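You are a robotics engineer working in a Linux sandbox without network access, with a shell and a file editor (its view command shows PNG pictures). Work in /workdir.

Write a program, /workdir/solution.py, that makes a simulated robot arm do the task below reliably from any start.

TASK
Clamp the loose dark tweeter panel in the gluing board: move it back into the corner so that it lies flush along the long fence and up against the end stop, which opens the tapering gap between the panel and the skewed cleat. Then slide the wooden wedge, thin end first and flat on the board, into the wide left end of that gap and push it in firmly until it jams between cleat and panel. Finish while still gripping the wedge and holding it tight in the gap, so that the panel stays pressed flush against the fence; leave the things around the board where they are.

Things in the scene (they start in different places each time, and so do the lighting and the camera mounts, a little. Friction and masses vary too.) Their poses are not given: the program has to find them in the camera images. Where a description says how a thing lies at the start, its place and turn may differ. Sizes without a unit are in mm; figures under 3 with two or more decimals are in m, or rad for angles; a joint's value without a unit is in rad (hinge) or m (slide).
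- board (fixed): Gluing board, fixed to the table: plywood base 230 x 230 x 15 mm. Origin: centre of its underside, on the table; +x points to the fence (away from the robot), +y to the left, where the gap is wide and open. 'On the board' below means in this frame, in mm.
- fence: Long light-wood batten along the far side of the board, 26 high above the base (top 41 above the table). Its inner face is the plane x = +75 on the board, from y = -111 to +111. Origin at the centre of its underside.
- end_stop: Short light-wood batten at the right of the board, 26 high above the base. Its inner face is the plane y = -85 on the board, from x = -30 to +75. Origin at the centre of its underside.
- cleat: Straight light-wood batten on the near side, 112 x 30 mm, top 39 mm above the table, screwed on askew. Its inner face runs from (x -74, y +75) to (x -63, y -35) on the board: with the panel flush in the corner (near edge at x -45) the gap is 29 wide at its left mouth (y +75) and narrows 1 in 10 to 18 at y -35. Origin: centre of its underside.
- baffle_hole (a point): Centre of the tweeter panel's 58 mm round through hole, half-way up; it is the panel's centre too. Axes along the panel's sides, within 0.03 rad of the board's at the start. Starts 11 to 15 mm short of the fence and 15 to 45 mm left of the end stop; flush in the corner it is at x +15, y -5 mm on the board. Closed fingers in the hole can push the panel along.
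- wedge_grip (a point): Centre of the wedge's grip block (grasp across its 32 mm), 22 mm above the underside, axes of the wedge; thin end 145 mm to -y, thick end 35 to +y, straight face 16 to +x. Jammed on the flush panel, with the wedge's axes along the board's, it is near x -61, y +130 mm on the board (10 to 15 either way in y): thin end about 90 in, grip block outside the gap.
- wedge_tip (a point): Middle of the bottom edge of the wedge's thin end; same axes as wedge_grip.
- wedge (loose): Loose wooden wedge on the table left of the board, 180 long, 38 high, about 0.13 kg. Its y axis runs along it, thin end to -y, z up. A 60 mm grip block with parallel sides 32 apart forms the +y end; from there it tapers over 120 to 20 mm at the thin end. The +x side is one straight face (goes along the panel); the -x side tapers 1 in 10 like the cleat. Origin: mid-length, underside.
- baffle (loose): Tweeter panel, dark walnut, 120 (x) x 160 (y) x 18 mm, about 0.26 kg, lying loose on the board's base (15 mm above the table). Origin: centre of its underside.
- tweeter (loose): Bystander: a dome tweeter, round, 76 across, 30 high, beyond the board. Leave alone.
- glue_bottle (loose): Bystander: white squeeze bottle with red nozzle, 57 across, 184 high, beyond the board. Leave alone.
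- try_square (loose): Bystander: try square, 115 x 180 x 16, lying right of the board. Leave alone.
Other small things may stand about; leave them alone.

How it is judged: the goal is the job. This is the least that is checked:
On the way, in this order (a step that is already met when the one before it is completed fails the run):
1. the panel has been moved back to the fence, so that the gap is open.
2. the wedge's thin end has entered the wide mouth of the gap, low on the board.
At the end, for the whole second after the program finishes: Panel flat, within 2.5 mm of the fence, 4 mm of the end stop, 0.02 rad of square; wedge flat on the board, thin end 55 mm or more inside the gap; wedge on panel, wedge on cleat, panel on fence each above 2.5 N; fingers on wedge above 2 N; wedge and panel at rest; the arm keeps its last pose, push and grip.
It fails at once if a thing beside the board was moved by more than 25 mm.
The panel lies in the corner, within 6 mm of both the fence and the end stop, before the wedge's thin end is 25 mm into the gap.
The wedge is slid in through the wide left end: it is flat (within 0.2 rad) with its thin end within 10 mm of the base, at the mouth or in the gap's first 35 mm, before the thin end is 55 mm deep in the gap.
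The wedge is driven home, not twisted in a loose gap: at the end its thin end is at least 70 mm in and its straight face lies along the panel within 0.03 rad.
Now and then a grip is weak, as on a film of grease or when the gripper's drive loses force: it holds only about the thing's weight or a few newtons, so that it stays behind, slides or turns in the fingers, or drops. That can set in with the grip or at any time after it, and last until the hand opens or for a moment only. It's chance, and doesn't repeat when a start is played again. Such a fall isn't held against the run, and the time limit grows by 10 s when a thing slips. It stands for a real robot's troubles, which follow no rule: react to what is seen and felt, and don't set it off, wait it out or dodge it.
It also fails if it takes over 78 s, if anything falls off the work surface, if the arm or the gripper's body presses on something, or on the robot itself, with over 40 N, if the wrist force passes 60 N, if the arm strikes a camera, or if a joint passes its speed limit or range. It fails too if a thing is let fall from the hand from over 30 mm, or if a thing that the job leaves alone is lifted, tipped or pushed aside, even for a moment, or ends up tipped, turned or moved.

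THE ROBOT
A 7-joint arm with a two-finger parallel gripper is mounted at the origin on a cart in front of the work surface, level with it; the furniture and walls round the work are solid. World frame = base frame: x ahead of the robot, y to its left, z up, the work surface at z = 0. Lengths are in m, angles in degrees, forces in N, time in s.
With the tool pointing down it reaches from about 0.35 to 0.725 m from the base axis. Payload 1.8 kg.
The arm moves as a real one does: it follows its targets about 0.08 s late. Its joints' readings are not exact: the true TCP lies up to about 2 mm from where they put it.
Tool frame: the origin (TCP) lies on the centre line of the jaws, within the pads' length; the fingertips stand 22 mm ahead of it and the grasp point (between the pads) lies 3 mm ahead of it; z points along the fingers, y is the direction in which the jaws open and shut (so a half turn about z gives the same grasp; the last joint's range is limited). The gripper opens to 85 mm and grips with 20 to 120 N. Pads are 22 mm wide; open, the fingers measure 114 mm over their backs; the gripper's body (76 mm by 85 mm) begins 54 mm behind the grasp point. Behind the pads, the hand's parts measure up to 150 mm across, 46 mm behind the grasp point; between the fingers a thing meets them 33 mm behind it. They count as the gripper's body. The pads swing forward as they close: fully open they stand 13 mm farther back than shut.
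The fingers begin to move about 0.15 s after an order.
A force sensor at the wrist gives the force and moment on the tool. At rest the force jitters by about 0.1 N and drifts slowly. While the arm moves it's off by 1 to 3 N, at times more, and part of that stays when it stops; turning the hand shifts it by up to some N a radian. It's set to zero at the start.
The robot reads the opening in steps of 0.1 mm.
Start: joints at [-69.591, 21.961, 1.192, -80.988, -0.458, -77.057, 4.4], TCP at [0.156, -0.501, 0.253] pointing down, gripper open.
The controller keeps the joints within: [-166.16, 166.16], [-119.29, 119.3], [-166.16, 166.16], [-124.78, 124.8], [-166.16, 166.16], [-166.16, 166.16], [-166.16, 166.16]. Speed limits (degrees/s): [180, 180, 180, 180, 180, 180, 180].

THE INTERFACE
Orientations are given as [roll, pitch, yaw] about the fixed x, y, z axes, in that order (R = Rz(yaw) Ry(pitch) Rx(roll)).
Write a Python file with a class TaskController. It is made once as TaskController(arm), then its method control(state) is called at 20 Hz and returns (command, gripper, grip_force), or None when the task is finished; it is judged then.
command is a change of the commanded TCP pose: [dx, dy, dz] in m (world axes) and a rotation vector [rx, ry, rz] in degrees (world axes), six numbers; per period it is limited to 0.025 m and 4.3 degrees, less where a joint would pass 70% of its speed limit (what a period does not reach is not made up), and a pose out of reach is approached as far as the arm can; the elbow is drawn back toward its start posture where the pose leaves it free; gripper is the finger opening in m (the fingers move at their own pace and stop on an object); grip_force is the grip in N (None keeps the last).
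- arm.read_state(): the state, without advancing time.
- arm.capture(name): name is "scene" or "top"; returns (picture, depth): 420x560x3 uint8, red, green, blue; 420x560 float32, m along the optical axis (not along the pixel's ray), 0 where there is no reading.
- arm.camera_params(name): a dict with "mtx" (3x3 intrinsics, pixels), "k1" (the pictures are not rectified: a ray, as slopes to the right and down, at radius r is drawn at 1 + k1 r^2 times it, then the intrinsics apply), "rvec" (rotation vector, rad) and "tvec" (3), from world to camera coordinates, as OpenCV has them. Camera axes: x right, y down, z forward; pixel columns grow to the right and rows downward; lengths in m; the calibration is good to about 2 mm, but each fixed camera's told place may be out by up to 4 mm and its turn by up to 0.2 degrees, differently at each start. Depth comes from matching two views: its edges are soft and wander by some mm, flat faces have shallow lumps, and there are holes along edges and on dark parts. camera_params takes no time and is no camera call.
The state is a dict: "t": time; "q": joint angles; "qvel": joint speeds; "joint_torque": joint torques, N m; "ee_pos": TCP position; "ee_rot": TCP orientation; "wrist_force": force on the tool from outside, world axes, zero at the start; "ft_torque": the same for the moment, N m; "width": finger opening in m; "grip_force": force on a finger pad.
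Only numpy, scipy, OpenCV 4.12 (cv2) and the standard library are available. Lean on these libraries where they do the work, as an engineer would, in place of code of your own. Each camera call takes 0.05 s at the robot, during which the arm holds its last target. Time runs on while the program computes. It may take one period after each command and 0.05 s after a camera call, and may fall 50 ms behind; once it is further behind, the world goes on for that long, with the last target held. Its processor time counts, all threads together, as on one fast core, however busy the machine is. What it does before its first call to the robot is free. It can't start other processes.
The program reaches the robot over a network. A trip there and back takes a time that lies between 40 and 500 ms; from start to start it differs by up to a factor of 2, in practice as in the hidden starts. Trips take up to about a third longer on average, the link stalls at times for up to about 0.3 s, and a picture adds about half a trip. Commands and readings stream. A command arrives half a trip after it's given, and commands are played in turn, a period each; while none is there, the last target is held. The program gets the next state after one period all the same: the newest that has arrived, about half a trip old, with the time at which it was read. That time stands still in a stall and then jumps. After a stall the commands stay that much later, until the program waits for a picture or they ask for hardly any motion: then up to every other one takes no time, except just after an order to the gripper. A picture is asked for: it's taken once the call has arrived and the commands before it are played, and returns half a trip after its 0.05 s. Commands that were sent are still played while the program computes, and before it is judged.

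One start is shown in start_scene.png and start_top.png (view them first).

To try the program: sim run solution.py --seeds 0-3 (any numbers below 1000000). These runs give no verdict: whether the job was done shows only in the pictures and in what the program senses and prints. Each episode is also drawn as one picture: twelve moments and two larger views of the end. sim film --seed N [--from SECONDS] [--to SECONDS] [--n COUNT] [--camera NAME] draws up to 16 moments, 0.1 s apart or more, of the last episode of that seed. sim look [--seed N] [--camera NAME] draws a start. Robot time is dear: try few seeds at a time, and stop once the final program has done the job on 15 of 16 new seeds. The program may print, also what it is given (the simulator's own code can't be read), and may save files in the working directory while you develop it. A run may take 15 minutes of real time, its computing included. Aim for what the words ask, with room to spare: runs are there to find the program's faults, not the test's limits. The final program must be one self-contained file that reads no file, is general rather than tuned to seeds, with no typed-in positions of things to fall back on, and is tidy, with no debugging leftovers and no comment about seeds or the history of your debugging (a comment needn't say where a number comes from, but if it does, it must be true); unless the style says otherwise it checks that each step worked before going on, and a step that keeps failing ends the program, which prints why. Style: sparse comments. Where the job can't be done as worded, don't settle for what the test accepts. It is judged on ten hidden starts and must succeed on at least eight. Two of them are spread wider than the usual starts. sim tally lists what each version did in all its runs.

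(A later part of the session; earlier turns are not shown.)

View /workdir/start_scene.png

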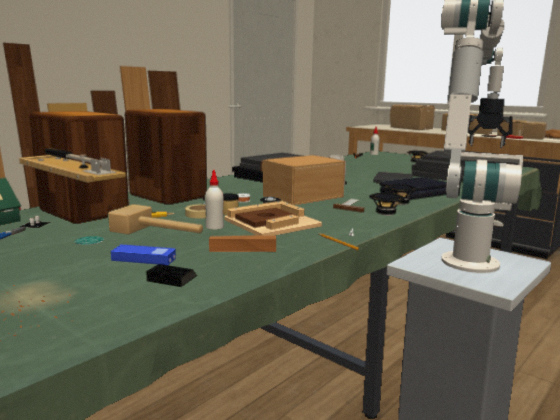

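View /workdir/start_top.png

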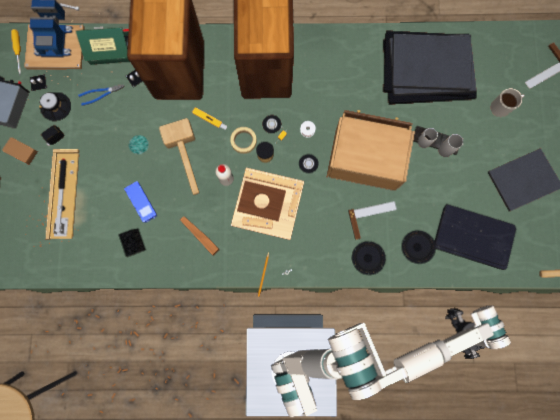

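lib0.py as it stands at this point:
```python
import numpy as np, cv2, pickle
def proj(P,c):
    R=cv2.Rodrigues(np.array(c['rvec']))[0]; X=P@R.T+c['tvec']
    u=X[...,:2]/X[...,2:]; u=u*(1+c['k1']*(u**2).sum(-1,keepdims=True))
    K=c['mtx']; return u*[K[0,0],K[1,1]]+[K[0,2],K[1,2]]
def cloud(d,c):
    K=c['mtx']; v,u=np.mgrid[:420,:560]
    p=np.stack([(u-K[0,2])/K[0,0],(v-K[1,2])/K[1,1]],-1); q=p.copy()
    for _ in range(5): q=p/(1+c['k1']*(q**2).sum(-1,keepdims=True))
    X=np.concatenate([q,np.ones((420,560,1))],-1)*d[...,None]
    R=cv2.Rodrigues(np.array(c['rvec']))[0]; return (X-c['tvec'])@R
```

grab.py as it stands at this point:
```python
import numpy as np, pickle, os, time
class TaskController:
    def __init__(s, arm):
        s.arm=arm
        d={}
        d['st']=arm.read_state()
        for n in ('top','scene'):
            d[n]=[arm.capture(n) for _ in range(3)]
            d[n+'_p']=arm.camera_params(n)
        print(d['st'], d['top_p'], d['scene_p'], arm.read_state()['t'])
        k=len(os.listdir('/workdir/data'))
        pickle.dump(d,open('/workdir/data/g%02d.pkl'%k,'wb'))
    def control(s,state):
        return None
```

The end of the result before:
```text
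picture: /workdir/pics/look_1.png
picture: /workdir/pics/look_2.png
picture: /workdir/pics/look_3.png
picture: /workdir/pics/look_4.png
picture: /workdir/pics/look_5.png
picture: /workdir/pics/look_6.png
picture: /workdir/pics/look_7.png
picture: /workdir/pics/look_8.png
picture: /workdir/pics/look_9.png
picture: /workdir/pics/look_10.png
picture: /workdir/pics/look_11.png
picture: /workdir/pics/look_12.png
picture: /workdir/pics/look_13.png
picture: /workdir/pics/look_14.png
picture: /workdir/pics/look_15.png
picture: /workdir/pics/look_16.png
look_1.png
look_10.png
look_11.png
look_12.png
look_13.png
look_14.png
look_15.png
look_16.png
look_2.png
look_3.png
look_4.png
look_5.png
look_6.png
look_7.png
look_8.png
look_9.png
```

```bash
cd /workdir; python3 -c "
import cv2,numpy as np
ims=[cv2.imread('pics/look_%d.png'%i) for i in range(1,17)]
print(ims[0].shape)
ims=[cv2.resize(i[110:320,120:380],None,fx=1.85,fy=1.85,interpolation=cv2.INTER_CUBIC) for i in ims]
cv2.imwrite('o.png',np.vstack([np.hstack(ims[i:i+4]) for i in range(0,16,4)]))"
```

View /workdir/o.png

```text
(420, 560, 3)
```

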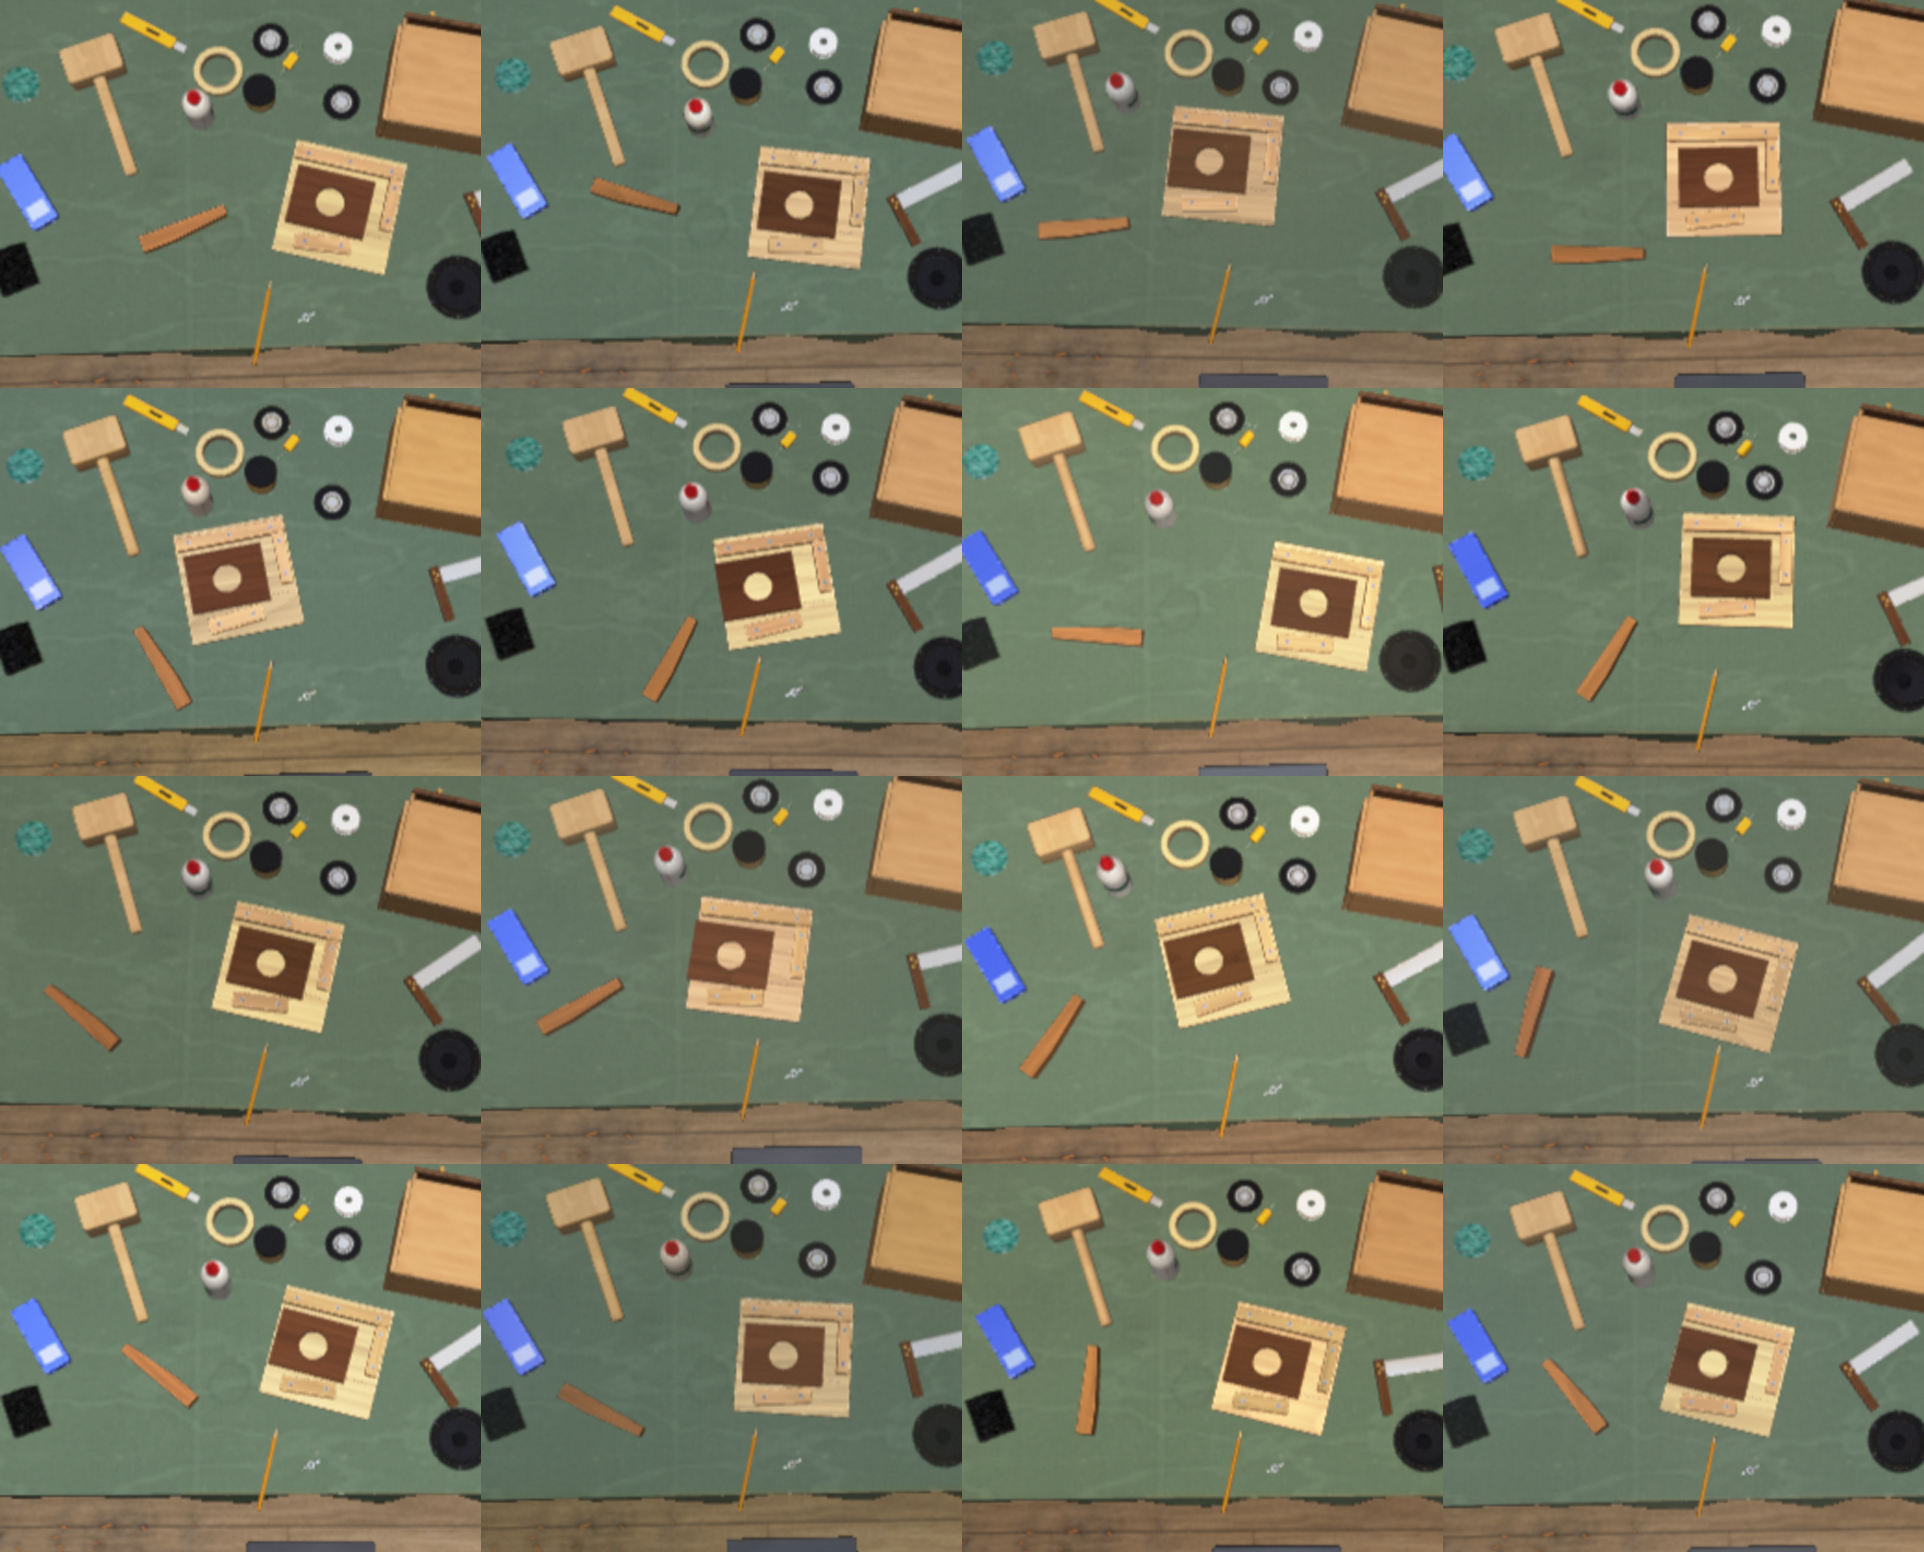

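```bash
cd /workdir; sed -i 's/range(3)/range(2)/; /print(/d' grab.py; sim run grab.py --seeds 6-15 | grep seed; cat > v2.py <<'E'
from lib0 import *
rows=[]
for k in (2,5):
    d=pickle.load(open('data/g%02d.pkl'%k,'rb')); row=[]
    for n in('top','scene'):
        c=d[n+'_p']
        im,dp=d[n][0]
        print(n,(im.astype(float)-d[n][1][0]).std()/1.41, np.median(np.abs(dp-d[n][1][1])))
        u,v=proj(np.array([.56,.17,0]),c).astype(int)
        sl=np.s_[v-45:v+45,u-68:u+68]
        row+= [cv2.resize(im[sl][...,::-1],None,fx=7,fy=7,interpolation=0)]
    rows.append(np.hstack(row))
cv2.imwrite('o.png',np.vstack(rows))
E
python3 v2.py
```

View /workdir/o.png

```text
seed 6: ran (1.87 s)
seed 7: ran (1.74 s)
seed 8: ran (1.75 s)
seed 9: ran (1.75 s)
seed 10: ran (1.78 s)
seed 11: ran (1.75 s)
seed 12: ran (1.87 s)
seed 13: ran (1.75 s)
seed 14: ran (1.75 s)
seed 15: ran (1.8 s)
top 0.7192511617446241 0.0051841736
scene 2.3934883600304775 0.00305292
top 0.7250865937265201 0.005151987
scene 2.0833921313624364 0.0029607415
```

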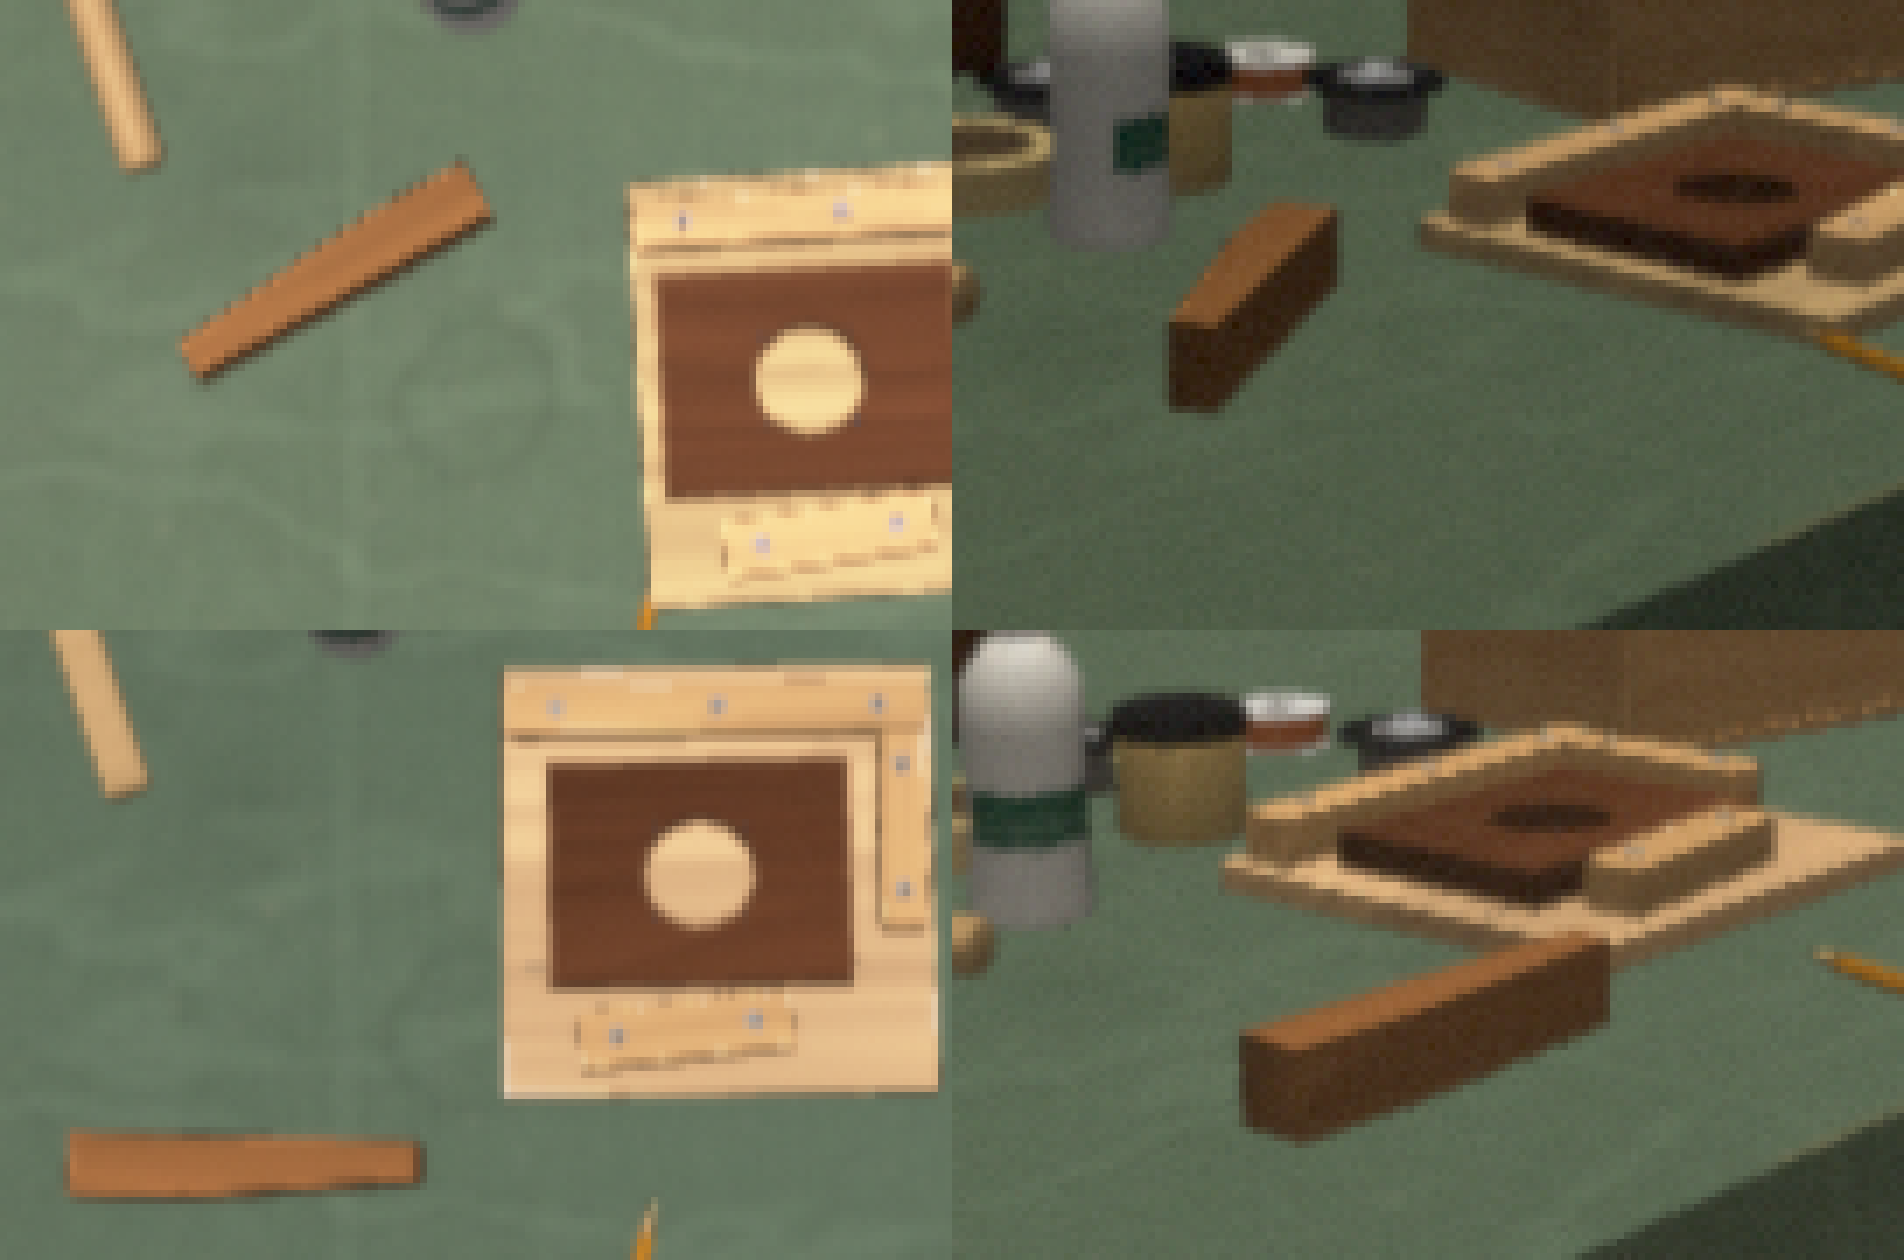

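```bash
cd /workdir; cat > p_vision.py <<'E'
"""Clamp the tweeter panel in the gluing board's corner with the wedge."""
import cv2
import numpy as np
from scipy import ndimage
from scipy.spatial.transform import Rotation
from scipy.special import expit

MM = 1e-3


def rect(x0, x1, y0, y1):
    return np.array([[x0, y0], [x1, y0], [x1, y1], [x0, y1]]) * MM


# Outlines run anticlockwise. The wedge's frame is on its underside, below the grip point.
BASE_TOP = 15 * MM
BOARD_HALF = 115 * MM
MOUTH_Y = 75 * MM
PANEL_HOME = np.array([15, -5, 0]) * MM
HOLE_RADIUS = 29 * MM
BASE = rect(-115, 115, -115, 115)
FENCE = rect(75, 111, -111, 111)
END_STOP = rect(-30, 75, -111, -85)
CLEAT = np.array([[-92.8, -38.7], [-62.9, -35.7], [-74.1, 75.7], [-103.9, 72.7]]) * MM
PANEL = rect(-60, 60, -80, 80)
HOLE = HOLE_RADIUS * np.array([[np.cos(a), np.sin(a)] for a in np.arange(16) * np.pi / 8])
WEDGE = np.array([[-4, -145], [16, -145], [16, 35], [-16, 35], [-16, -25]]) * MM
WEDGE_HEIGHT = 38 * MM
WEDGE_TIP = np.array([6, -145, 0]) * MM

# Plan-view grid over the work area.
CELL = 4 * MM
GRID_ORIGIN = np.array([0.15, -0.45])
GRID_SHAPE = (200, 310)


class Failure(Exception):
    pass


def wrap(angle):
    return (angle + np.pi) % (2 * np.pi) - np.pi


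def frame(x=0.0, y=0.0, yaw=0.0, z=0.0, pitch=0.0):
    """Pose as a 4x4 matrix; a positive pitch lowers the -y end."""
    c, s, cp, sp = np.cos(yaw), np.sin(yaw), np.cos(pitch), np.sin(pitch)
    return np.array([[c, -s * cp, s * sp, x], [s, c * cp, -c * sp, y], [0, sp, cp, z], [0, 0, 0, 1]])


def coords(pose):
    """Inverse of frame()."""
    return np.array([pose[0, 3], pose[1, 3], np.arctan2(pose[1, 0], pose[0, 0]),
                     pose[2, 3], np.arcsin(pose[2, 1])])


def apply(pose, points):
    return np.asarray(points) @ pose[:3, :3].T + pose[:3, 3]


def relative(base, pose):
    return np.linalg.solve(base, pose)


def prism(pose, outline, z0, z1):
    return np.array([apply(pose, np.c_[outline, np.full(len(outline), z)]) for z in (z0, z1)])


def to_cell(xy):
    return (np.asarray(xy)[..., :2] - GRID_ORIGIN) / CELL


def grid_mask(pose, outline):
    corners = to_cell(prism(pose, outline, 0, 0)[0])[:, ::-1]
    mask = np.zeros(GRID_SHAPE, np.uint8)
    return cv2.fillConvexPoly(mask, np.round(corners * 16).astype(np.int32), 1, shift=4) > 0


def grow(mask, margin):
    return ndimage.distance_transform_edt(~mask) * CELL <= margin


class View:
    """One picture with its calibration."""

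    def __init__(self, arm, name, shift=(0.0, 0.0)):
        picture, self.depth = arm.capture(name)
        params = arm.camera_params(name)
        self.rgb = picture.astype(np.float32)
        self.mtx = np.array(params["mtx"], float)
        self.k1 = params["k1"]
        self.rot = Rotation.from_rotvec(np.ravel(params["rvec"])).as_matrix()
        self.tvec = np.ravel(params["tvec"])
        self.shift = np.array(shift)

    def project(self, points):
        local = points @ self.rot.T + self.tvec
        slope = local[..., :2] / local[..., 2:]
        slope = slope * (1 + self.k1 * (slope ** 2).sum(-1, keepdims=True))
        return slope * np.diag(self.mtx)[:2] + self.mtx[:2, 2] + self.shift

    def plan(self, z):
        """The picture resampled on the plan grid, true to place at height z."""
        xy = np.moveaxis(np.indices(GRID_SHAPE), 0, -1) * CELL + GRID_ORIGIN
        pixels = self.project(np.dstack([xy, np.full(GRID_SHAPE, z)]))
        return cv2.remap(self.rgb, pixels.astype(np.float32), None, cv2.INTER_LINEAR)

    def heights(self):
        """Height above the table on the plan grid."""
        depth = cv2.medianBlur(self.depth, 5)
        rows, cols = np.nonzero(depth > 0)
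        slope = (np.c_[cols, rows] - self.mtx[:2, 2]) / np.diag(self.mtx)[:2]
        slope /= 1 + self.k1 * (slope ** 2).sum(1, keepdims=True)
        points = (np.c_[slope, np.ones(len(slope))] * depth[rows, cols, None] - self.tvec) @ self.rot
        cell = np.round(to_cell(points)).astype(int)
        inside = ((cell >= 0) & (cell < GRID_SHAPE)).all(1)
        height = np.full(GRID_SHAPE, -np.inf)
        np.maximum.at(height, tuple(cell[inside].T), points[inside, 2])
        nearest = ndimage.distance_transform_edt(np.isinf(height), return_distances=False, return_indices=True)
        height = height[tuple(nearest)]
        return height - np.median(height[np.abs(height) < 15 * MM])


def coverage(polygon, pixels, blur):
    """Soft share of each pixel inside a convex face; None if it faces away."""
    edges = np.roll(polygon, -1, 0) - polygon
    normals = np.c_[edges[:, 1], -edges[:, 0]]
    offsets = (normals * polygon).sum(1)
    if offsets.sum() > -1e-6:
        return None
    scale = 1.7 / blur / np.hypot(*edges.T)[:, None]
    inward = (normals @ pixels.T - offsets[:, None]) * scale
    if len(polygon) == 4:
        pairs = [expit(inward[i]) + expit(inward[i + 2]) - 1 for i in (0, 1)]
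        return np.maximum(pairs[0], 0) * np.maximum(pairs[1], 0)
    return expit(inward.min(0))


def draw(view, solids, pixels, blur):
    """Per-pixel weights of the colours: the table, one per solid, then one trim per side face."""
    count = len(solids) + 1
    layers = np.zeros((count + sum(s.shape[1] for s, _ in solids), len(pixels)))
    layers[0] = 1
    trim = count
    for index, (solid, is_hole) in enumerate(solids, 1):
        low, high = view.project(solid)
        near = np.nonzero(((pixels > np.minimum(low, high).min(0) - 4 * blur)
                           & (pixels < np.maximum(low, high).max(0) + 4 * blur)).all(1))[0]
        own = np.zeros((len(layers), len(near)))
        total = coverage(high, pixels[near], blur)
        own[index] = total
        if is_hole:
            own[index] = np.minimum(total, coverage(low, pixels[near], blur))
            own[index - 1] = 0.55 * (total - own[index])
        else:
            for i in range(len(low)):
                side = coverage(np.array([low[i - 1], low[i], high[i], high[i - 1]]), pixels[near], blur)
                if side is not None:
                    own[index] += 0.55 * side
                    own[trim + i] = side
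                    total = total + side
        layers[:, near] = layers[:, near] * (1 - np.minimum(total, 1)) + own
        trim += len(low)
    return layers.T


def outline_pixels(view, solids, margin, hidden=()):
    """Pixels on and around the solids, without those behind the hidden point sets."""
    mask = np.zeros(view.rgb.shape[:2], np.uint8)
    for points, value in [(s, 1) for s in solids] + [(h, 0) for h in hidden]:
        hull = cv2.convexHull(np.round(view.project(points.reshape(-1, 3))).astype(np.int32))
        cv2.fillConvexPoly(mask, hull, value)
        if value:
            cv2.polylines(mask, [hull], True, 1, 2 * margin)
    return np.argwhere(mask)[:, ::-1]


def fit(targets, model, start, steps, blurs=(1.6, 1.1, 0.7, 0.6, 0.6, 0.6), prior=0.0):
    """Move a model of flat-coloured solids until it matches the pictures.

    targets are (view, pixels) pairs and model(params) gives the solids. Returns the
    parameters, the mismatch in grey levels and the colours in the first view.
    """
    params, steps = np.array(start, float), np.array(steps)
    for blur in blurs:
        normal = np.eye(len(params)) * (prior + 1.0)
        gradient = prior * (start - params) / steps
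        errors, palettes = [], []
        for view, pixels in targets:
            image = view.rgb if blur < 0.8 else cv2.GaussianBlur(view.rgb, (0, 0), np.sqrt(blur ** 2 - 0.36))
            seen = image[pixels[:, 1], pixels[:, 0]]
            solids = model(params)
            layers = draw(view, solids, pixels, blur)
            ridge = np.diag(np.where(np.arange(layers.shape[1]) > len(solids), 10.0, 0.01))
            weight = np.ones((len(pixels), 1))
            for _ in range(3):
                colours = np.linalg.solve(layers.T @ (weight * layers) + ridge, layers.T @ (weight * seen))
                error = seen - layers @ colours
                weight = 1 / (1 + (error ** 2).mean(1, keepdims=True) / 20 ** 2)
            slopes = np.array([(draw(view, model(params + step), pixels, blur) - layers) @ colours
                               for step in np.diag(steps)])
            normal += np.einsum("ipc,jpc->ij", slopes * weight, slopes)
            gradient += np.einsum("ipc,pc->i", slopes * weight, error)
            errors.append(np.sqrt(np.minimum((error ** 2).mean(1), 40 ** 2).mean()))
            palettes.append(colours)
        params += steps * np.clip(np.linalg.solve(normal, gradient), -25, 25)
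    return params, max(errors), palettes[0]


def board_solids(board, panel, wedge=None):
    """The solids from back to front, each with a flag that marks a hole."""
    solids = [(prism(board, BASE, 0, BASE_TOP), False),
              (prism(board, END_STOP, BASE_TOP, 41 * MM), False),
              (prism(board, FENCE, BASE_TOP, 41 * MM), False),
              (prism(panel, PANEL, BASE_TOP, 33 * MM), False),
              (prism(panel, HOLE, BASE_TOP, 33 * MM), True),
              (prism(board, CLEAT, BASE_TOP, 39 * MM), False)]
    if wedge is not None:
        solids.append((prism(wedge, WEDGE, 0, WEDGE_HEIGHT), False))
    return solids


def match(image, layers, yaws, size):
    """Best normalised match over the yaws in each cell; layers paint the pattern."""
    best, best_yaw = np.full(GRID_SHAPE, -1.0), np.zeros(GRID_SHAPE)
    padded = cv2.copyMakeBorder(image.astype(np.float32), size, size, size, size, cv2.BORDER_REPLICATE)
    for yaw in yaws:
        pattern = np.zeros((2 * size + 1,) * 2, np.float32)
        for outline, value in layers:
            corners = prism(frame(yaw=yaw), outline, 0, 0)[0][:, 1::-1] / CELL + size
            cv2.fillConvexPoly(pattern, np.round(corners * 16).astype(np.int32), value, shift=4)
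        score = cv2.filter2D(padded, -1, pattern / np.abs(pattern).sum())[size:-size, size:-size]
        best_yaw[score > best] = yaw
        best = np.maximum(best, score)
    return best, best_yaw


def peak(score, yaws):
    cell = np.unravel_index(np.argmax(score), score.shape)
    return np.r_[np.array(cell) * CELL + GRID_ORIGIN, yaws[cell]]


def redness(rgb):
    return (rgb[..., 0] - rgb[..., 1]) / (rgb[..., 0] + rgb[..., 1] + 20)


def find_board(view):
    """Poses of the board and the panel."""
    plan = view.plan(25 * MM)
    red = cv2.GaussianBlur(plan[..., 0], (0, 0), 0.7)
    wood = redness(plan) > 0
    light = wood & (red > 0.72 * ndimage.maximum_filter(red, 41))
    shade = light.astype(float) - (wood & ~light)
    yaws = np.radians(np.arange(-45, 46, 3))
    ring = rect(-72, 72, -92, 92)
    panel = peak(*match(shade, [(ring, 1), (PANEL, -1), (HOLE, 2)], yaws, 32))
    score, yaw = match(wood - 0.5, [(BASE * 1.15, -1), (BASE, 1)], panel[2] + np.radians([-3, 0, 3]), 48)
    score[~grid_mask(frame(*panel), rect(-40, 40, -70, 40))] = -1
    params = np.r_[peak(score, yaw), panel]

    def model(p):
        return board_solids(frame(*p[:3]), frame(*p[3:]))

    pixels = outline_pixels(view, [s for s, _ in model(params)], 4)
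    params, error, _ = fit([(view, pixels)], model, params, [0.3 * MM, 0.3 * MM, 0.003] * 2)
    if error > 22:
        raise Failure("the board was not found in the top picture")
    return frame(*params[:3]), frame(*params[3:])


def find_wedge(view, board, panel):
    """Pose of the wedge in plan, wherever it lies."""
    height = view.heights()
    brown = np.clip((redness(view.plan(35 * MM)) - 0.03) / 0.12, 0, 1)
    brown[grow(grid_mask(panel, PANEL), CELL) | (height < 18 * MM) | (height > 0.08)] = 0
    bar = [(rect(-28, 28, -105, 105), -1), (rect(-18, 18, -95, 95), 0), (rect(-12, 12, -88, 88), 1)]
    score, yaws = match(brown, bar, np.radians(np.arange(0, 180, 5)), 28)
    found = []
    for _ in range(2):
        middle = frame(*peak(score, yaws))
        on_board = np.abs(coords(relative(board, middle))[:2]).max() < BOARD_HALF
        z = BASE_TOP * on_board
        pixels = outline_pixels(view, [prism(middle, rect(-16, 16, -90, 90), z, z + WEDGE_HEIGHT)], 4)

        def model(p):
            return board_solids(board, panel, frame(*p, z))

        for turn in (0, np.pi):
            start = coords(middle @ frame(yaw=turn) @ frame(-2 * MM, 55 * MM))[:3]
            params, error, colours = fit([(view, pixels)], model, start, [0.3 * MM, 0.3 * MM, 0.004])
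            if redness(colours[7]) > 0.13:
                found.append((error, frame(*params, z)))
        if found and min(e for e, _ in found) < 12:
            break
        score[grow(grid_mask(middle, rect(-16, 16, -90, 90)), 10 * MM)] = -1
    if not found:
        raise Failure("the wedge was not found in the top picture")
    print([round(e,1) for e,_ in found], redness(colours[7]))
    return min(found, key=lambda f: f[0])[1]
E
cat > t1.py <<'E'
import pickle,time,glob,sys
from p_vision import *
import p_vision
f0=p_vision.fit
def ff(*a,**k):
    r=f0(*a,**k); 
    if len(r[0])==6: print('berr %.1f'%r[1],end=' ')
    return r
p_vision.fit=ff
class A:
    def __init__(s,d): s.d=d
    def capture(s,n): return s.d[n][0]
    def camera_params(s,n): return s.d[n+'_p']
def over(v,solids,cen,w=75,h=50,k=4):
    u,vv=v.project(cen).astype(int)
    im=cv2.resize(v.rgb[vv-h:vv+h,u-w:u+w,::-1].astype('u1'),None,fx=k,fy=k,interpolation=cv2.INTER_CUBIC)
    for s,_ in solids:
        for r in v.project(s)[1:]:
            cv2.polylines(im,[np.round((((r-[u-w,vv-h])+.5)*k-.5)*16).astype('i4')],True,(255,0,0),1,cv2.LINE_AA,4)
    return im
if __name__=='__main__':
  ims=[]
  for f in sorted(glob.glob('data/g*.pkl')):
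    a=A(pickle.load(open(f,'rb'))); v=View(a,'top')
    t=time.process_time(); b,p=find_board(v); t1=time.process_time(); w=find_wedge(v,b,p); t2=time.process_time()
    u=np.array([1e3,1e3,57.3])
    print(f,(coords(b)[:3]*u).round(1),(coords(relative(b,p))[:3]*u).round(1),(coords(w)[:3]*u).round(1),'r %.3f stage r %.3f'%(np.hypot(*w[:2,3]),np.hypot(*apply(b,[-.061,.275,0])[:2])),round(t1-t,2),round(t2-t1,2))
    ims.append(over(v,board_solids(b,p,w),np.array([.5,.25,0]),w=80,h=55))
  cv2.imwrite('o.png',np.vstack([np.hstack(ims[i:i+3]) for i in range(0,12,3)]))
E
OMP_NUM_THREADS=1 python3 t1.py
```

View /workdir/o.png

```text
berr 7.9 [np.float64(12.4), np.float64(3.7)] 0.2059610861852852
data/g00.pkl [561.7  41.  -16.8] [ 3.9 37.2  0.4] [487.  376.1 -47. ] r 0.615 stage r 0.666 0.39 0.25
berr 8.2 [np.float64(5.6), np.float64(12.2)] 0.18213310028742088
data/g01.pkl [543.4   7.3 -14.1] [ 2.7 31.7 -1. ] [475.  402.3  10.5] r 0.622 stage r 0.622 0.32 0.25
berr 9.1 [np.float64(10.5), np.float64(4.6)] 0.18825137523485494
data/g02.pkl [524.1 -28.    2.9] [ 1.1 22.8 -0.9] [ 612.6  202.1 -151.3] r 0.645 stage r 0.511 0.31 0.24
berr 9.2 [np.float64(9.5), np.float64(3.8)] 0.19924147699336187
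data/g03.pkl [576.6 126.3  15.5] [ 2.1 22.6 -0.3] [484.  427.  -19.7] r 0.645 stage r 0.582 0.33 0.24
berr 8.9 [np.float64(3.8), np.float64(11.5)] 0.18732793649407983
data/g04.pkl [571.3  52.3   9.6] [ 2.9 37.8  0.7] [370.3 285.8  60.8] r 0.468 stage r 0.561 0.31 0.24
berr 8.8 [np.float64(4.5), np.float64(10.4)] 0.18918670286839706
data/g05.pkl [5.954e+02 4.400e+01 2.000e-01] [ 1.4 10.5  0.3] [445.5 347.7  -2.1] r 0.565 stage r 0.621 0.3 0.24
berr 8.7 [np.float64(4.6), np.float64(11.7)] 0.18030413210229487
data/g06.pkl [590.7 144.   10. ] [ 3.3 21.6 -0.2] [367.5 269.6 118.4] r 0.456 stage r 0.630 0.31 0.24
berr 6.9 [np.float64(4.4), np.float64(11.1)] 0.16641002798174442
data/g07.pkl [623.5 101.   -4. ] [ 4.6 29.1 -0.4] [481.2 432.7   4.8] r 0.647 stage r 0.695 0.31 0.24
berr 9.5 [np.float64(3.9), np.float64(12.2)] 0.18509700105944793
data/g08.pkl [615.4  43.   -1.3] [ 1.5 12.1 -0. ] [386.6 323.   57.5] r 0.504 stage r 0.645 0.29 0.24
berr 7.6 [np.float64(3.6), np.float64(9.4)] 0.19026955725275316
data/g09.pkl [585.4  66.1 -11.1] [ 2.3 16.9 -0.9] [437.  416.6 139.8] r 0.604 stage r 0.675 0.31 0.25
berr 8.5 [np.float64(5.0), np.float64(11.4)] 0.18032326987385278
data/g10.pkl [ 520.3 -107.9  -12. ] [ 2.2 13.9  0.5] [466.7 289.3 173.1] r 0.549 stage r 0.546 0.32 0.23
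berr 7.3 [np.float64(3.6), np.float64(10.0)] 0.17712660893923218
data/g11.pkl [591.8  99.8  -8.2] [ 1.1 38.6 -1.2] [474.5 486.2  27.3] r 0.679 stage r 0.686 0.3 0.23
berr 8.9 [np.float64(3.9), np.float64(11.4)] 0.18600641290497444
data/g12.pkl [612.4 113.6  12.4] [ 2.9 26.2  0.5] [420.6 479.2  53.8] r 0.638 stage r 0.616 0.3 0.23
berr 7.3 [np.float64(10.0), np.float64(3.9)] 0.17841747855480958
data/g13.pkl [550.7  64.5 -15.7] [ 2.3 14.6 -0.3] [ 546.7  442.1 -105.7] r 0.703 stage r 0.663 0.3 0.22
```

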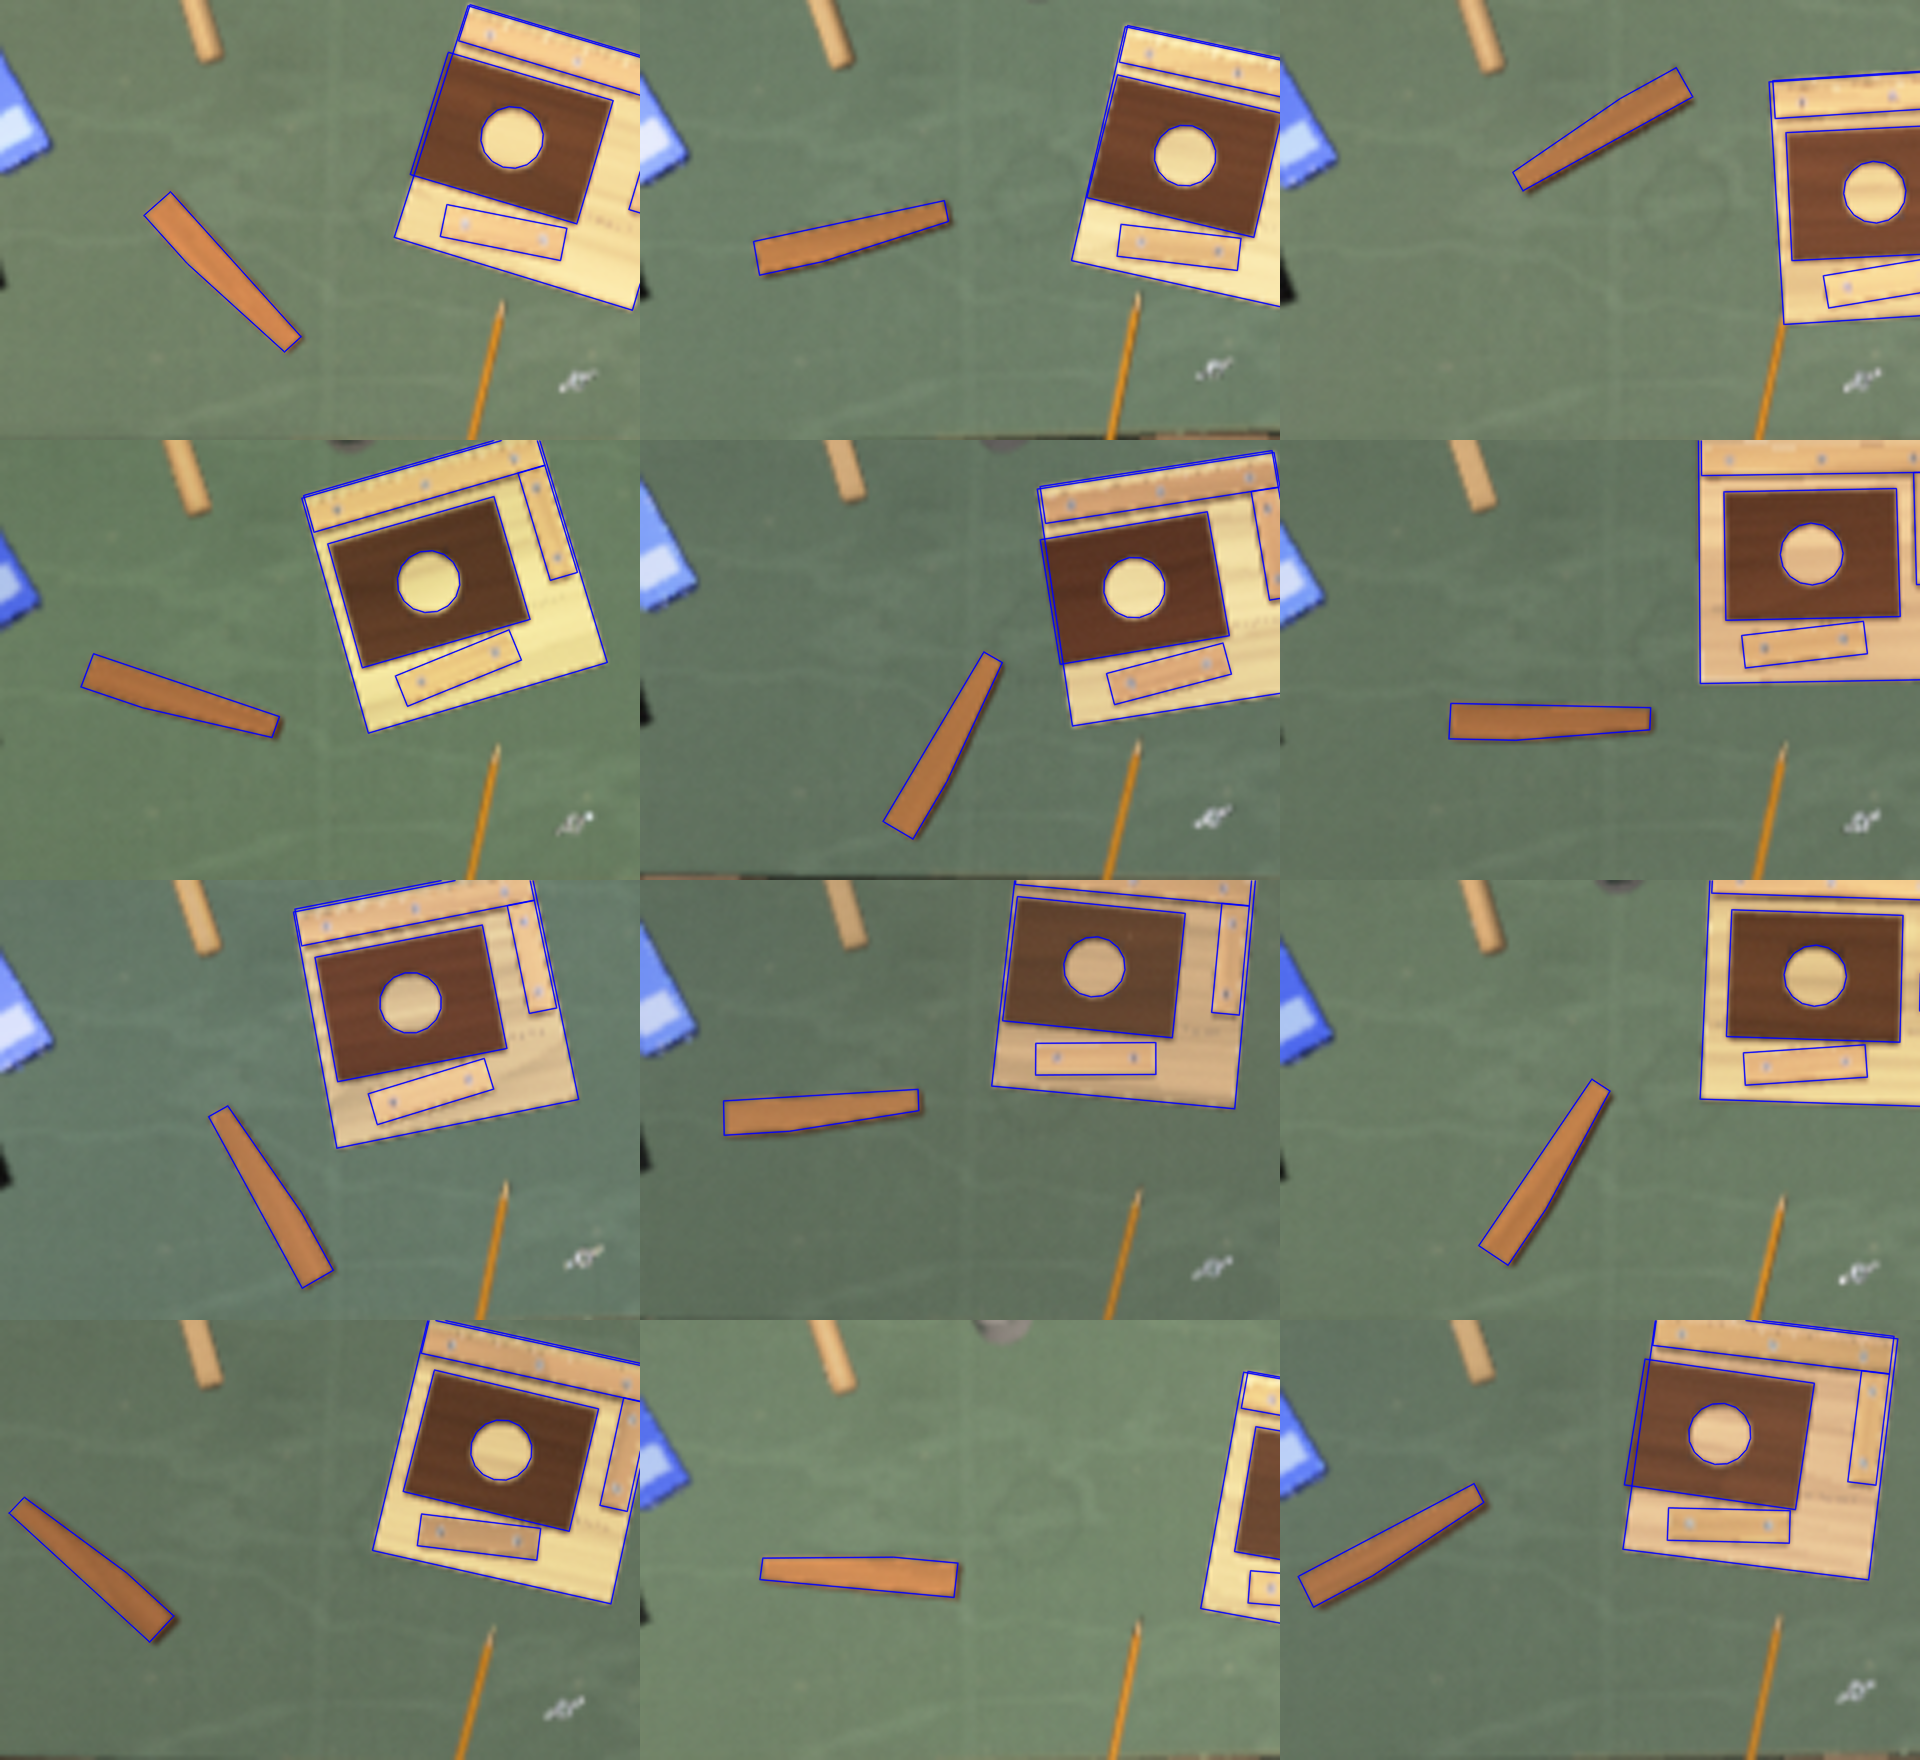

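```bash
cd /workdir; sed -i '/print(\[round/d' p_vision.py; cat p_vision.py > e1.py; cat >> e1.py <<'E'

import pickle
def tool(pose, jaw):
    return Rotation.from_euler('xyz',[np.pi,0,coords(pose)[2]+jaw])
class TaskController:
    def __init__(s,arm):
        s.arm=arm; s.s=arm.read_state(); s.pos=s.s['ee_pos'].copy(); s.rot=Rotation.from_euler('xyz',s.s['ee_rot'],degrees=True)
        s.open=0.0; s.force=60; s.log=[]; s.tag=''; s.pics={}; s.g=s.job()
    def control(s,st):
        s.s=st; s.log.append((s.tag,s.pos.copy(),s.rot.as_rotvec(),st))
        try: return next(s.g), s.open, s.force
        except StopIteration:
            pickle.dump((s.log,s.pics,s.b),open('/workdir/data/e1.pkl','wb')); return None
    def step(s,p,r=None):
        r=s.rot if r is None else r
        d=np.r_[p-s.pos,(r*s.rot.inv()).as_rotvec(degrees=True)]; s.pos=np.array(p); s.rot=r; return d
    def wait(s,n):
        for _ in range(n): yield np.zeros(6)
    def move(s,p,r=None,v=.3):
        r=s.rot if r is None else r; p0,r0=s.pos,s.rot; rv=(r*r0.inv()).as_rotvec()
        n=int(max(np.linalg.norm(p-p0)/v,np.linalg.norm(rv)/1.3)*1.57*20)+4
        for i in range(1,n+1):
            f=.5-.5*np.cos(np.pi*i/n); yield s.step(p0+f*(p-p0),Rotation.from_rotvec(rv*f)*r0)
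    def probe(s,d,v,lim,dist):
        yield from s.wait(6); f0=s.s['wrist_force'].copy()
        for _ in range(int(dist/v*20)):
            if -(s.s['wrist_force']-f0)@d>lim: break
            yield s.step(s.pos+d*v/20)
        yield from s.wait(10); print(s.tag,s.s['t'],(apply(np.linalg.inv(s.b),s.s['ee_pos'])*1e3).round(1),(apply(np.linalg.inv(s.b),s.pos)*1e3).round(1),((s.s['wrist_force']-f0)@s.b[:3,:3]).round(1))
    def snap(s,n): s.pics[n]=({k:[s.arm.capture(k)] for k in('top','scene')}|{k+'_p':s.arm.camera_params(k) for k in('top','scene')},s.s)
    def job(s):
        v=View(s.arm,'top'); b,p=find_board(v); w=find_wedge(v,b,p); s.b=b; s.snap('start')
        X,Y,Z=b[:3,:3].T; r=tool(b,-np.pi/2)
        s.tag='fly'; yield from s.move(apply(p,[0,0,.2]),r); yield from s.move(apply(p,[0,0,.065])); yield from s.wait(8)
        s.snap('above')
        s.tag='down'; yield from s.probe(-Z,.012,4,.024); s.tag='floor'; yield from s.probe(-Z,.004,6,.012); 
        s.tag='up'; yield from s.move(s.pos+Z*.006); yield from s.move(s.pos+X*.015,v=.05)
        s.tag='x1'; yield from s.probe(X,.006,6,.035); yield from s.move(s.pos-X*.017,v=.06)
        yield from s.move(s.pos-Y*(coords(relative(b,p))[1]+.005+.004),v=.05)
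        s.tag='y1'; yield from s.probe(-Y,.006,6,.035); yield from s.move(s.pos+Y*.017,v=.06); yield from s.move(s.pos+X*.012,v=.06)
        s.tag='x2'; yield from s.probe(X,.004,8,.02); yield from s.move(s.pos-X*.019,v=.06); yield from s.move(s.pos-Y*.012,v=.06)
        s.tag='y2'; yield from s.probe(-Y,.004,8,.02); yield from s.move(s.pos+Y*.017,v=.06)
        s.tag='out'; yield from s.move(s.pos+Z*.06); s.open=.06
        yield from s.move(apply(w,[0,0,.1]),tool(w,-np.pi/2)); yield from s.wait(5); s.snap('over')
        s.tag='gr'; yield from s.move(apply(w,[0,0,.03]),v=.1); yield from s.wait(6); s.open=0; s.tag='close'; yield from s.wait(25)
        s.tag='lift'; yield from s.move(s.pos+Z*.022,v=.1); yield from s.wait(12); s.snap('lift')
        s.tag='carry'; yield from s.move(apply(b,[-.063,.27,.052]),r,v=.15); yield from s.wait(12); s.snap('stage')
        s.tag='in'; yield from s.move(apply(b,[-.063,.235,.052]),r,v=.15); s.snap('stage2')
        s.tag='td'; yield from s.probe(-Z,.005,3,.015); s.snap('td')
E
sim run e1.py --seeds 1; ls pics
```

```text
seed 1: ran (47.88 s, 0.78 s of it while the program computed)
  peaks (forces smoothed over 0.04 s; joint_speed as a share of its limit): {'wrist_N': 10.86, 'joint_speed': 0.37}
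  printed:
    down 9.775 [-2.5 21.1 42.5] [ 2.1 22.6 41. ] [-0.1  0.3  0.4]
    floor 12.725 [-1.6 21.1 36.2] [ 2.1 22.6 32.4] [-0.2  0.5  7.9]
    x1 17.725 [30.9 21.2 39.9] [37.2 22.6 38.4] [-7.6  0.2  3.8]
    y1 24.675 [ 16.2 -30.1  40.2] [ 20.2 -35.4  38.4] [-2.   6.5  4.8]
    x2 27.625 [ 29.  -20.5  39.9] [ 36.4 -18.4  38.4] [-9.2  0.5  5.3]
    y2 32.875 [ 13.3 -29.8  40.2] [ 17.4 -43.6  38.4] [-1.5  8.3  0.4]
    td 46.175 [-67.  233.8  44.5] [-63.  235.   42.2] [-0.5  2.3  6.1]
seed 1 drawn, picture: /workdir/pics/film_15_1.png
1 run
film_15_1.png
look_1.png
look_10.png
look_11.png
look_12.png
look_13.png
look_14.png
look_15.png
look_16.png
look_2.png
look_3.png
look_4.png
look_5.png
look_6.png
look_7.png
look_8.png
look_9.png
```

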